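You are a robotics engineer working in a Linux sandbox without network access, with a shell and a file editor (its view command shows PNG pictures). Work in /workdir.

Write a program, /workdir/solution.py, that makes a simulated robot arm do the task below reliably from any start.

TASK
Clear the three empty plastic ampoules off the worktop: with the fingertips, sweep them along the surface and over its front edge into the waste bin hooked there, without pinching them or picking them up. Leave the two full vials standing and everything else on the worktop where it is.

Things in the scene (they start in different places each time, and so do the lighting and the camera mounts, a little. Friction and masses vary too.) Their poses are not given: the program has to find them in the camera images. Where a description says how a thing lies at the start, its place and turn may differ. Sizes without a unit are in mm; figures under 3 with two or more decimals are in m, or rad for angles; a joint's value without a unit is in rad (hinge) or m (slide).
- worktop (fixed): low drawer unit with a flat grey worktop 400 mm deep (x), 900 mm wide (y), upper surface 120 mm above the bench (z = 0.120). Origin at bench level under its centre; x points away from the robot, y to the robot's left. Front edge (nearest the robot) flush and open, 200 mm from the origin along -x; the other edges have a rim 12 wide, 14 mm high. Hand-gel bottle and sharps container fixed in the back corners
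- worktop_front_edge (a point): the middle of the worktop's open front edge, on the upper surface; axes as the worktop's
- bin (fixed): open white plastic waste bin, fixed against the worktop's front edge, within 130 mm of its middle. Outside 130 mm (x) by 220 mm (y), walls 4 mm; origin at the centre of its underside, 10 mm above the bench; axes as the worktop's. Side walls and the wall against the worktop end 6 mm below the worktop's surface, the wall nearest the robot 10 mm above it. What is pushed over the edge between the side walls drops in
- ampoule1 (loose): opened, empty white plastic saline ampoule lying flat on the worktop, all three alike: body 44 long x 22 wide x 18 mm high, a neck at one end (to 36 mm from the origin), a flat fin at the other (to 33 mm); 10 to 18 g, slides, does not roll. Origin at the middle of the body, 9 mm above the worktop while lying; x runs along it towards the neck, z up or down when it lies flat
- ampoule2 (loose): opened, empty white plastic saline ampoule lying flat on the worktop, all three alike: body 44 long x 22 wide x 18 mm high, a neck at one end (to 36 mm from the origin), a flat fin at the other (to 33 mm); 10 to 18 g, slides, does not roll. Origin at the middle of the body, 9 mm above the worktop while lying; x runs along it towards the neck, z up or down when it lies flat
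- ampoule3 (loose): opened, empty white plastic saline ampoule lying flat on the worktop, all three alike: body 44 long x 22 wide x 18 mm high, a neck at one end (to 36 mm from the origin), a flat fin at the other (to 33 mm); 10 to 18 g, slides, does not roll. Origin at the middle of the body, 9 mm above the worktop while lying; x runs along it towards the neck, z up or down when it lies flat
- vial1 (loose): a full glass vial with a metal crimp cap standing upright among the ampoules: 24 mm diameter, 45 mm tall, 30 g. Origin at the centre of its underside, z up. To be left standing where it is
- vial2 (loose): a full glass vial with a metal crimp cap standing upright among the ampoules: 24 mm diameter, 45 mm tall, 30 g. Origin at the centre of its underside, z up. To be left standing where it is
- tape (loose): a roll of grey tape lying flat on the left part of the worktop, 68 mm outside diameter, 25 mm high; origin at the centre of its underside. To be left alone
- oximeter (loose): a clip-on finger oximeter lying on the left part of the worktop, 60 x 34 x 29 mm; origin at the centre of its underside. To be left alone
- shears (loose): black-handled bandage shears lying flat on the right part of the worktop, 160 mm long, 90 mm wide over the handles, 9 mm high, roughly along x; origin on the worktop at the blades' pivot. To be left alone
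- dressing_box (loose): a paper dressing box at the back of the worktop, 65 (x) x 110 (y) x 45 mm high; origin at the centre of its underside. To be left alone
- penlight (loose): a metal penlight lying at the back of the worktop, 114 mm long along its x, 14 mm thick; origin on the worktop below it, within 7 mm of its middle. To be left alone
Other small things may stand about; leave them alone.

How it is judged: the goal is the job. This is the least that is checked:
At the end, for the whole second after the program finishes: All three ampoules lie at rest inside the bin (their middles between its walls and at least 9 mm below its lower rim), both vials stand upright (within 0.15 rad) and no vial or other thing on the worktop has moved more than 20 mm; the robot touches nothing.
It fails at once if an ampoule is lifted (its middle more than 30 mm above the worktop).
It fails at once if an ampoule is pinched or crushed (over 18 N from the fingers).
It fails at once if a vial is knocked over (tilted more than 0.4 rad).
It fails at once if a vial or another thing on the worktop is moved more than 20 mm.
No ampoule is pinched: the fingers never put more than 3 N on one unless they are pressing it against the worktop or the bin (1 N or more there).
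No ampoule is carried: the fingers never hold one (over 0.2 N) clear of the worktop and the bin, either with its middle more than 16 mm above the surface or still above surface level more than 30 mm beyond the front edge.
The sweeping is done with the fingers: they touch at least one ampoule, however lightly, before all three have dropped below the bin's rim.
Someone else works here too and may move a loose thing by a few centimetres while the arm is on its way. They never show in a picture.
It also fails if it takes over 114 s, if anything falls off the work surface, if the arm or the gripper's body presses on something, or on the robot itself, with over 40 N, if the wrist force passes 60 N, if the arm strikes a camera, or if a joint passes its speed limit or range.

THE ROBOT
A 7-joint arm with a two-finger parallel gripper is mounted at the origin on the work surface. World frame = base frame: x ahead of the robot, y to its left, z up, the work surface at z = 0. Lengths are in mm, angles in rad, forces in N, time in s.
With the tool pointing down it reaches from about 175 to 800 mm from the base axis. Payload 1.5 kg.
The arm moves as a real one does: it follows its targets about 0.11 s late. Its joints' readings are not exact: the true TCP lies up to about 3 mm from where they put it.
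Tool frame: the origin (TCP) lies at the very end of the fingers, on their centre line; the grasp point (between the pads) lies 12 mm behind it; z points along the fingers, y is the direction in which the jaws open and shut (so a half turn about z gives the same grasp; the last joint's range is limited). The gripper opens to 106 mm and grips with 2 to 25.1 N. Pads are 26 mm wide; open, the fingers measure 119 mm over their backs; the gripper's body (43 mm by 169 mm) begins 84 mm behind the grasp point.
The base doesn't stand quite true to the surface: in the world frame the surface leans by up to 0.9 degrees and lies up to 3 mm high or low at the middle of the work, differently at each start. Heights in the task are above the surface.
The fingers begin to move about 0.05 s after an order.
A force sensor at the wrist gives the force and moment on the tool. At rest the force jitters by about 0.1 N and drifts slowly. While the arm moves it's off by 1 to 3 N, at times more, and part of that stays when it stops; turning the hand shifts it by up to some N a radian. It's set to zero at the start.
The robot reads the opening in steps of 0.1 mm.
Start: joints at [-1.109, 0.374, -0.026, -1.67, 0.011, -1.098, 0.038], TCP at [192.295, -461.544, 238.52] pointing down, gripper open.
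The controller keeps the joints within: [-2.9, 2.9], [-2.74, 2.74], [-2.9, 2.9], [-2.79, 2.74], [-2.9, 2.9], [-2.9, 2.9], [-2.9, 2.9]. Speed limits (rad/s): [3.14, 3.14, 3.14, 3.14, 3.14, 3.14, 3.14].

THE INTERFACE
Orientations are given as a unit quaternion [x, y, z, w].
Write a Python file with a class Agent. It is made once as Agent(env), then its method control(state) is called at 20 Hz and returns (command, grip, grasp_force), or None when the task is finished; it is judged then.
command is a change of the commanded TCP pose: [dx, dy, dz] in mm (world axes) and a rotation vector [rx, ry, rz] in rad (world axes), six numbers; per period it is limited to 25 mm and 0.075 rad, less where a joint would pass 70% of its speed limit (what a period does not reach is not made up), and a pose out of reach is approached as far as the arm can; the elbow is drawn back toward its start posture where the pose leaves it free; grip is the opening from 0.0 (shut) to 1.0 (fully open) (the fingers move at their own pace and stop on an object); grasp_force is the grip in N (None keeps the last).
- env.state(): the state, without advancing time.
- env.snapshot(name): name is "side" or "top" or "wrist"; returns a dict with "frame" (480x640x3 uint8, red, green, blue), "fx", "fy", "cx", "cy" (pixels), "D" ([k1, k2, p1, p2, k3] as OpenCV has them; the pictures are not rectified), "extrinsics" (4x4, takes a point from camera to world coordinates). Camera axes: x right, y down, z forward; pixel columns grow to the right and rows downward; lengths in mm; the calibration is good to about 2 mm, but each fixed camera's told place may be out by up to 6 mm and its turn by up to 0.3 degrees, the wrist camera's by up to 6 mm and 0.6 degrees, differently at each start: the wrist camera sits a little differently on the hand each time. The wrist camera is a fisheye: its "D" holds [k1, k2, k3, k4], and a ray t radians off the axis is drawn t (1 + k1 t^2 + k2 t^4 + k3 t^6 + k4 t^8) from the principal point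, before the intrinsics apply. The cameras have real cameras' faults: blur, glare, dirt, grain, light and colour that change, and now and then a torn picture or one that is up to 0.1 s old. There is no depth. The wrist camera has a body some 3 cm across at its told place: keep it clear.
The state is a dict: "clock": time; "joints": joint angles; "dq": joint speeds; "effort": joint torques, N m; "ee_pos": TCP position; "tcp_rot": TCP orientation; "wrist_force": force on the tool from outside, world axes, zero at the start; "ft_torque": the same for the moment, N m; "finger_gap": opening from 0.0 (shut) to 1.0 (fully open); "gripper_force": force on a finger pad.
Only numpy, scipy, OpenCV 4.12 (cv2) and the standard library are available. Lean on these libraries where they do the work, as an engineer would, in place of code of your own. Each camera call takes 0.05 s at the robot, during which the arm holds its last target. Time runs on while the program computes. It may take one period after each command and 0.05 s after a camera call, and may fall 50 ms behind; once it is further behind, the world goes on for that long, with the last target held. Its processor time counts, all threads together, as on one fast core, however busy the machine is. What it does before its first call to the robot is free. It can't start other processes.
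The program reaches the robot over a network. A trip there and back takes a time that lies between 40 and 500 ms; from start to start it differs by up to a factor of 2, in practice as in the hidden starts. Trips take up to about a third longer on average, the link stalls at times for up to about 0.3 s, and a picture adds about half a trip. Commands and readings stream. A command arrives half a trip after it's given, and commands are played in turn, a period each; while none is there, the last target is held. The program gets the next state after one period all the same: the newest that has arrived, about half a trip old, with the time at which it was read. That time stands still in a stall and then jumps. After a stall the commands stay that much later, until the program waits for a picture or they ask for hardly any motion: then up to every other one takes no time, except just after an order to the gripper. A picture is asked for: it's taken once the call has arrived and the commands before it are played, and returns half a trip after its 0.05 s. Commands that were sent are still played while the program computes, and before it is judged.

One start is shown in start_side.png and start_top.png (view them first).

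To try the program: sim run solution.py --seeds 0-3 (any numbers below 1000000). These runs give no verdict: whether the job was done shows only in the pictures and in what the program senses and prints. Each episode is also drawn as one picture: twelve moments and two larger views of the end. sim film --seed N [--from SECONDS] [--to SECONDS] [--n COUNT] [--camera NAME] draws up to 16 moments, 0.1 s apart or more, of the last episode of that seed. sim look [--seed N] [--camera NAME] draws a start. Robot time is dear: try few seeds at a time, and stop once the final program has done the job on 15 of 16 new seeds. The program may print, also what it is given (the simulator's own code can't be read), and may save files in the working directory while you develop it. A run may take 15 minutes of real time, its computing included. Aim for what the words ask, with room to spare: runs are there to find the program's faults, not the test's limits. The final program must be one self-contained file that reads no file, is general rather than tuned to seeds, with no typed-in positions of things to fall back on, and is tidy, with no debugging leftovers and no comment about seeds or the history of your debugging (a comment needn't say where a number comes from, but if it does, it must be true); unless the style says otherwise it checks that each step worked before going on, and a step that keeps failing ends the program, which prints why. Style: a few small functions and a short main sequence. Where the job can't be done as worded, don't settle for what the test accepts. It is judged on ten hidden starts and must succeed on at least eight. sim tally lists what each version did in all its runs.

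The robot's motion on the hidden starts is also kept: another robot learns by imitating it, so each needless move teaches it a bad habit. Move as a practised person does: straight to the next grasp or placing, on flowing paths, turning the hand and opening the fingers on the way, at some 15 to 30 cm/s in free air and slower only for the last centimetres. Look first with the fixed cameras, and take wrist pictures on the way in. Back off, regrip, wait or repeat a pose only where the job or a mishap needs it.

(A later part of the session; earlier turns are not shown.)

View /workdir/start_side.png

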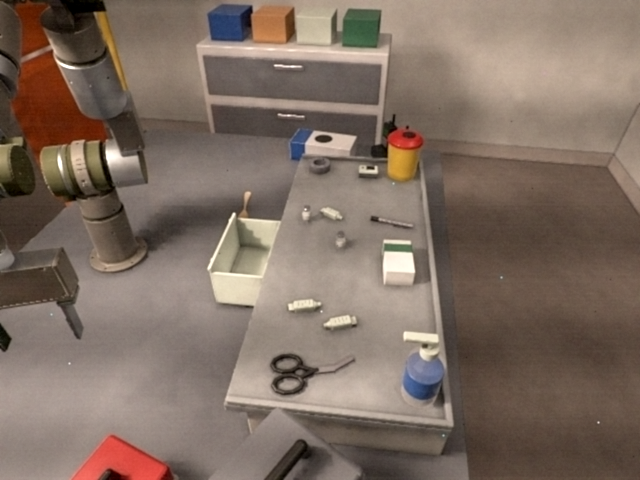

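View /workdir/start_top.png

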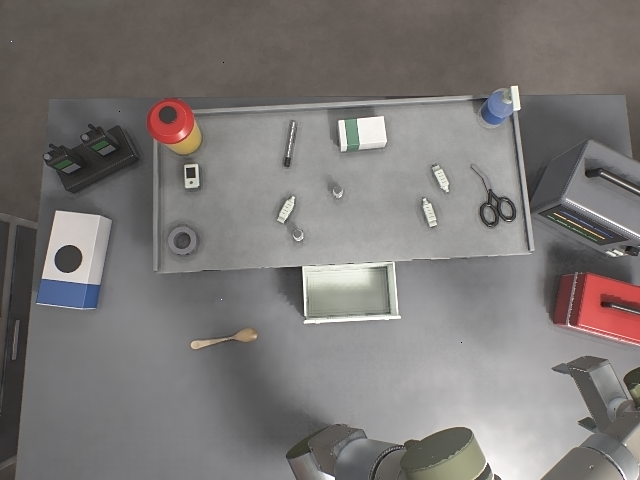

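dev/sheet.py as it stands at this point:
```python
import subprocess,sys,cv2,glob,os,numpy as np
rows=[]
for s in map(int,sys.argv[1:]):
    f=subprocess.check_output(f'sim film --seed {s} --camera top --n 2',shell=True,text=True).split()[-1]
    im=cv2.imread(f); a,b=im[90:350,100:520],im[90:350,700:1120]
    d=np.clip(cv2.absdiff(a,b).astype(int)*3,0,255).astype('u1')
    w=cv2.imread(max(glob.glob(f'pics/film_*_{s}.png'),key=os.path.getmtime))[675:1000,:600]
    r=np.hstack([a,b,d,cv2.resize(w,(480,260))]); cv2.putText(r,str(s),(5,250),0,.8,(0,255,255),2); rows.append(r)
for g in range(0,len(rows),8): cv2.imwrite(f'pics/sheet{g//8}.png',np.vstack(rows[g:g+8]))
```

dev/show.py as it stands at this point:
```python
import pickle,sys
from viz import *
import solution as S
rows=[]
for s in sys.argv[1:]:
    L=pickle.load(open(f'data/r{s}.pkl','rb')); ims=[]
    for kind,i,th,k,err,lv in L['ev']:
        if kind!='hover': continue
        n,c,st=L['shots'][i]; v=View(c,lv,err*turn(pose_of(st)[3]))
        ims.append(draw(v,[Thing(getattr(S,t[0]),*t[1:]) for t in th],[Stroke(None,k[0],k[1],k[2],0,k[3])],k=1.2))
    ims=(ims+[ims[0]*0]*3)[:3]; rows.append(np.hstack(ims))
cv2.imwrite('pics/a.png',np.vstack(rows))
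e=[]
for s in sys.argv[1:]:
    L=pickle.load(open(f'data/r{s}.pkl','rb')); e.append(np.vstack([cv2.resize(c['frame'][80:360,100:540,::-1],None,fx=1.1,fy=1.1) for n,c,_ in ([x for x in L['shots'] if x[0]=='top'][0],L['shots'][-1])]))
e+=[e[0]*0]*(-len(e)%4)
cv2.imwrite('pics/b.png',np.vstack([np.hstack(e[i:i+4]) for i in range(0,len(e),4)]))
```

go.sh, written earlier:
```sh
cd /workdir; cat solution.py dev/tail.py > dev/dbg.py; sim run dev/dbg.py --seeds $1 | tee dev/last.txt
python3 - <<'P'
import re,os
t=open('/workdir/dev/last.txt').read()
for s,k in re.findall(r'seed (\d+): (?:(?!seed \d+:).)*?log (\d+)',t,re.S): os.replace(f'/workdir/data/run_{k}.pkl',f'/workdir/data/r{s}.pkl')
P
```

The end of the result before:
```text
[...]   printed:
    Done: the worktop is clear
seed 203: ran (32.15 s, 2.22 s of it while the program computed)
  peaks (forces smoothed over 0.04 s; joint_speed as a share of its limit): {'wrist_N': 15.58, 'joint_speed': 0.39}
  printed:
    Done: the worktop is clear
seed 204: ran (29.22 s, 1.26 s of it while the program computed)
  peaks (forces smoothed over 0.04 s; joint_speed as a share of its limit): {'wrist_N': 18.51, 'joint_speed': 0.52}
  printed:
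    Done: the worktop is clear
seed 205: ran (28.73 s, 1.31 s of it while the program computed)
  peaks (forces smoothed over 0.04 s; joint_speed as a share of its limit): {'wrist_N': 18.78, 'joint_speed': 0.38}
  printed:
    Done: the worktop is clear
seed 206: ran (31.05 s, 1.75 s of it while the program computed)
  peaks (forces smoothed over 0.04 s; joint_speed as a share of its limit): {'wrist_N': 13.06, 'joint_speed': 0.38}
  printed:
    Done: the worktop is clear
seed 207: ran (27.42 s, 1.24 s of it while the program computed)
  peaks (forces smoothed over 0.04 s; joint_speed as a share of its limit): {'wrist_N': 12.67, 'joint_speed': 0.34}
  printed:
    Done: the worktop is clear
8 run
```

```bash
cd /workdir; sim run solution.py --seeds 208-215 | grep -v drawn; python3 dev/sheet.py $(seq 200 215)
python3 - <<'E'
import cv2,glob,os,numpy as np
t=[cv2.resize(cv2.imread(max(glob.glob(f'pics/film_*_{s}.png'),key=os.path.getmtime))[805:975,210:390],(400,378),interpolation=cv2.INTER_CUBIC) for s in range(200,216)]
cv2.imwrite('pics/a.png',np.vstack([np.hstack(t[i:i+4]) for i in range(0,16,4)]))
E
```

View /workdir/pics/sheet0.png

View /workdir/pics/sheet1.png

View /workdir/pics/a.png

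```text
seed 208: ran (27.52 s, 1.38 s of it while the program computed)
  peaks (forces smoothed over 0.04 s; joint_speed as a share of its limit): {'wrist_N': 14.51, 'joint_speed': 0.4}
  printed:
    Done: the worktop is clear
seed 209: ran (25.87 s, 1.45 s of it while the program computed)
  peaks (forces smoothed over 0.04 s; joint_speed as a share of its limit): {'wrist_N': 12.15, 'joint_speed': 0.36}
  printed:
    Done: the worktop is clear
seed 210: ran (27.71 s, 1.41 s of it while the program computed)
  peaks (forces smoothed over 0.04 s; joint_speed as a share of its limit): {'wrist_N': 14.25, 'joint_speed': 0.37}
  printed:
    Done: the worktop is clear
seed 211: ran (29.93 s, 1.54 s of it while the program computed)
  peaks (forces smoothed over 0.04 s; joint_speed as a share of its limit): {'wrist_N': 19.89, 'joint_speed': 0.45}
  printed:
    Done: the worktop is clear
seed 212: ran (26.47 s, 1.3 s of it while the program computed)
  peaks (forces smoothed over 0.04 s; joint_speed as a share of its limit): {'wrist_N': 9.94, 'joint_speed': 0.42}
  printed:
    Done: the worktop is clear
seed 213: ran (28.05 s, 1.35 s of it while the program computed)
  peaks (forces smoothed over 0.04 s; joint_speed as a share of its limit): {'wrist_N': 14.77, 'joint_speed': 0.47}
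  printed:
    Done: the worktop is clear
seed 214: ran (28.09 s, 1.41 s of it while the program computed)
  peaks (forces smoothed over 0.04 s; joint_speed as a share of its limit): {'wrist_N': 11.08, 'joint_speed': 0.45}
  printed:
    Mishap: the ampoule slipped off the fingers
    Mishap: no ampoule has a free way to the bin
    Mishap: no ampoule has a free way to the bin
    Mishap: no ampoule has a free way to the bin
    Stopped: too many mishaps
seed 215: ran (30.12 s, 1.5 s of it while the program computed)
  peaks (forces smoothed over 0.04 s; joint_speed as a share of its limit): {'wrist_N': 14.29, 'joint_speed': 0.41}
  printed:
    Done: the worktop is clear
8 run
```

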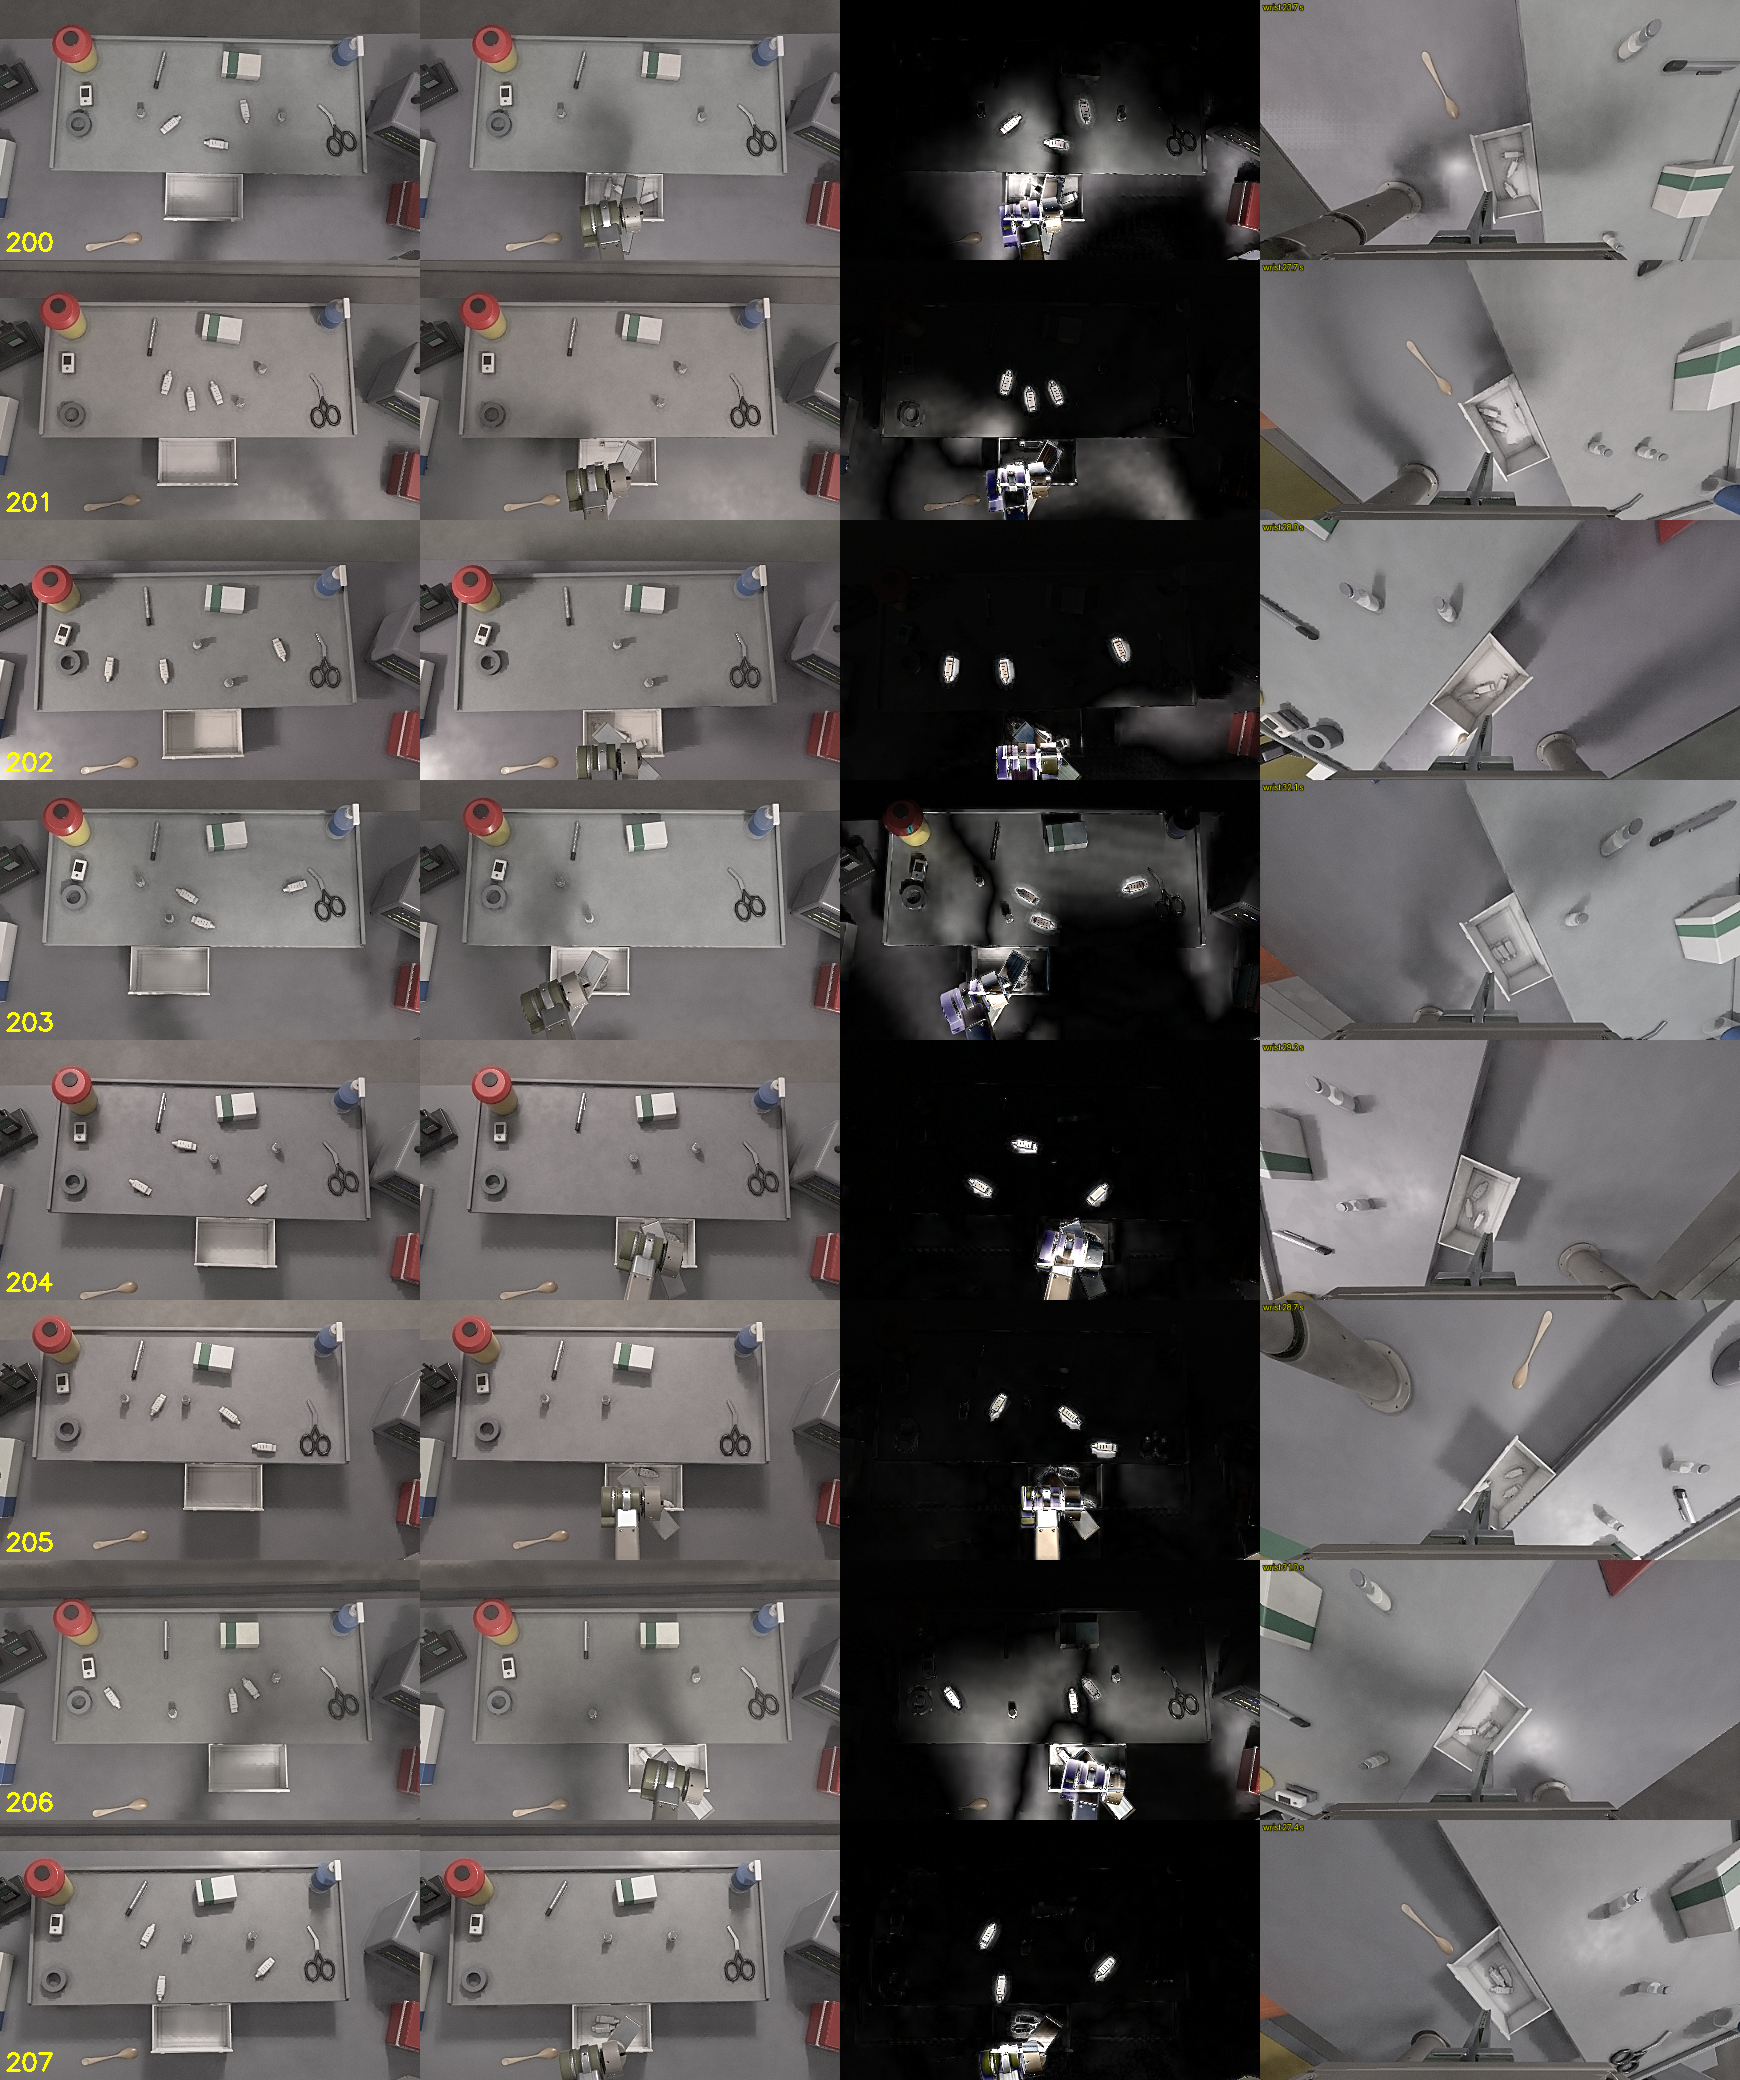

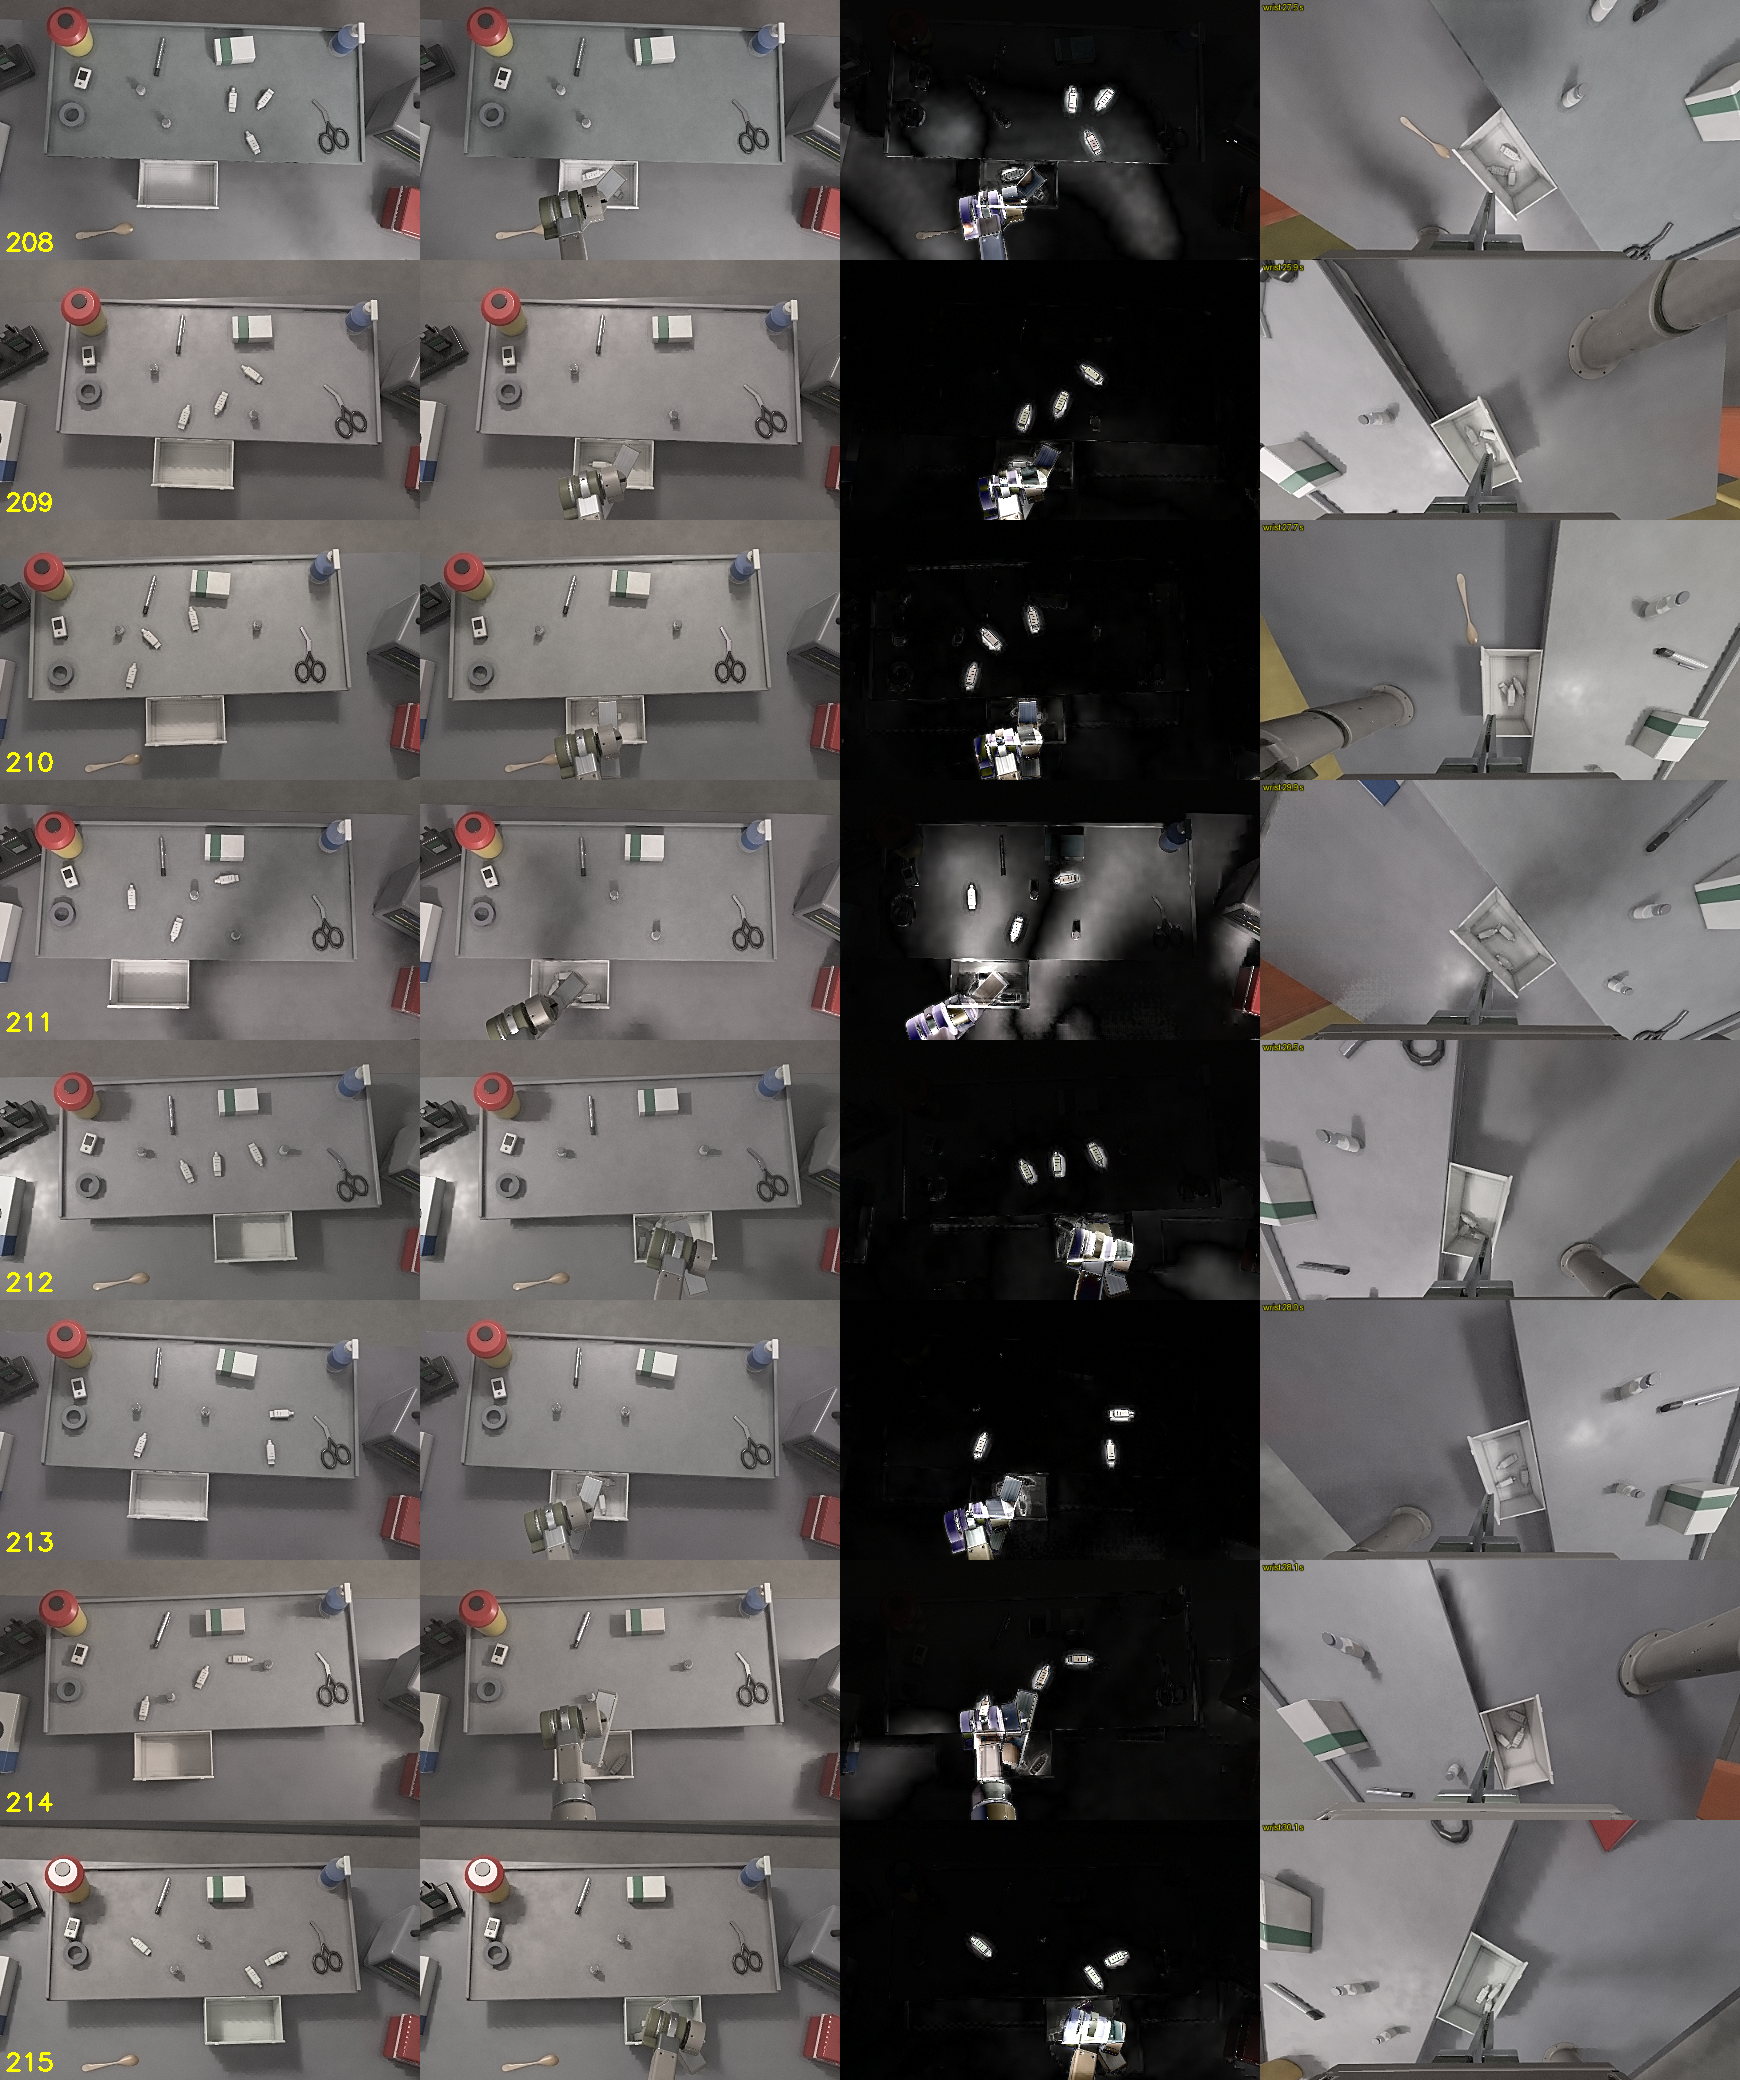

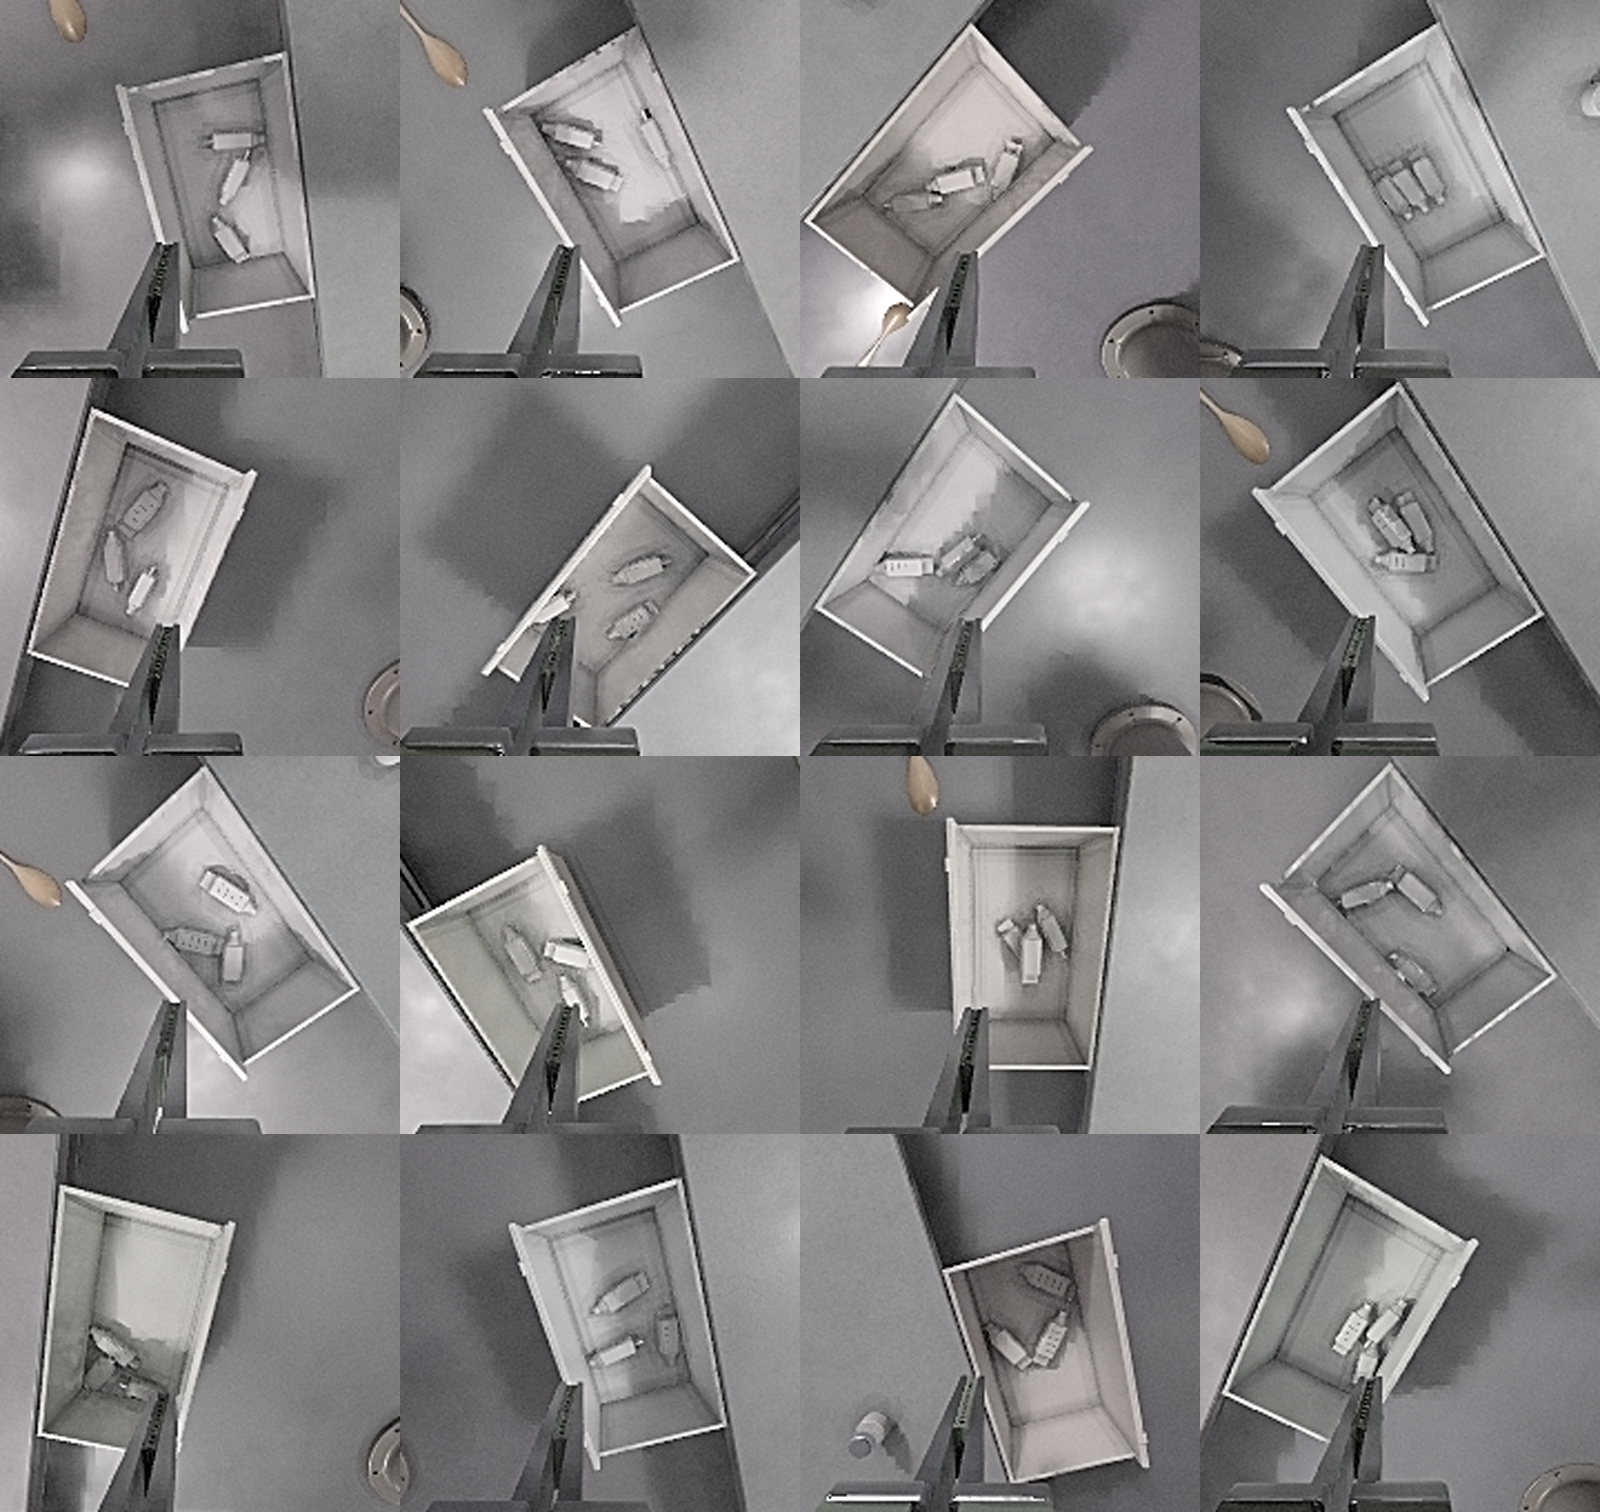

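```bash
cd /workdir; cp $(sim film --seed 214 --camera side --n 2 | awk '{print $2}') pics/c.png; bash dev/go.sh 214-214; python3 dev/show.py 214; python3 - <<'E'
import cv2,numpy as np
a,c=cv2.imread('pics/a.png'),cv2.imread('pics/c.png'); cv2.imwrite('pics/a.png',np.vstack([a,cv2.resize(c,(a.shape[1],729))]))
E
```

View /workdir/pics/a.png

```text
seed 214: ran (26.79 s, 1.81 s of it while the program computed)
  peaks (forces smoothed over 0.04 s; joint_speed as a share of its limit): {'wrist_N': 10.57, 'joint_speed': 0.45}
  printed:
    err (-2+2j) vials [0.38, 0.31] amp [0.8, 0.76, 0.7]
    t=4.6 cost 366 True [('VIAL', 3, 0.31), ('VIAL', 10, 0.54), ('AMPO', 3, 0.87), ('AMPO', 4, 0.96), ('AMPO', 3, 0.7)]
       level 120.0+-2.9 felt 121.2 t=9.3
       gone [('VIAL', 9, 0.31), ('AMPO', 2, 0.83), ('AMPO', 1, 0.92)]
    t=12.3 cost 192 True [('AMPO', 1, 0.86), ('AMPO', 2, 0.94)]
       level 120.7+-2.5 felt 122.9 t=15.6
       gone [('VIAL', 1, 0.5), ('AMPO', 3, 0.92)]
    t=18.7 cost 285 True [('VIAL', 46, 0.3), ('AMPO', 1, 0.94)]
       level 122.0+-0.6 felt 122.0 t=23.1
    Done: the worktop is clear
    log 387447
seed 214 drawn, picture: /workdir/pics/film_73_214.png
1 run
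```

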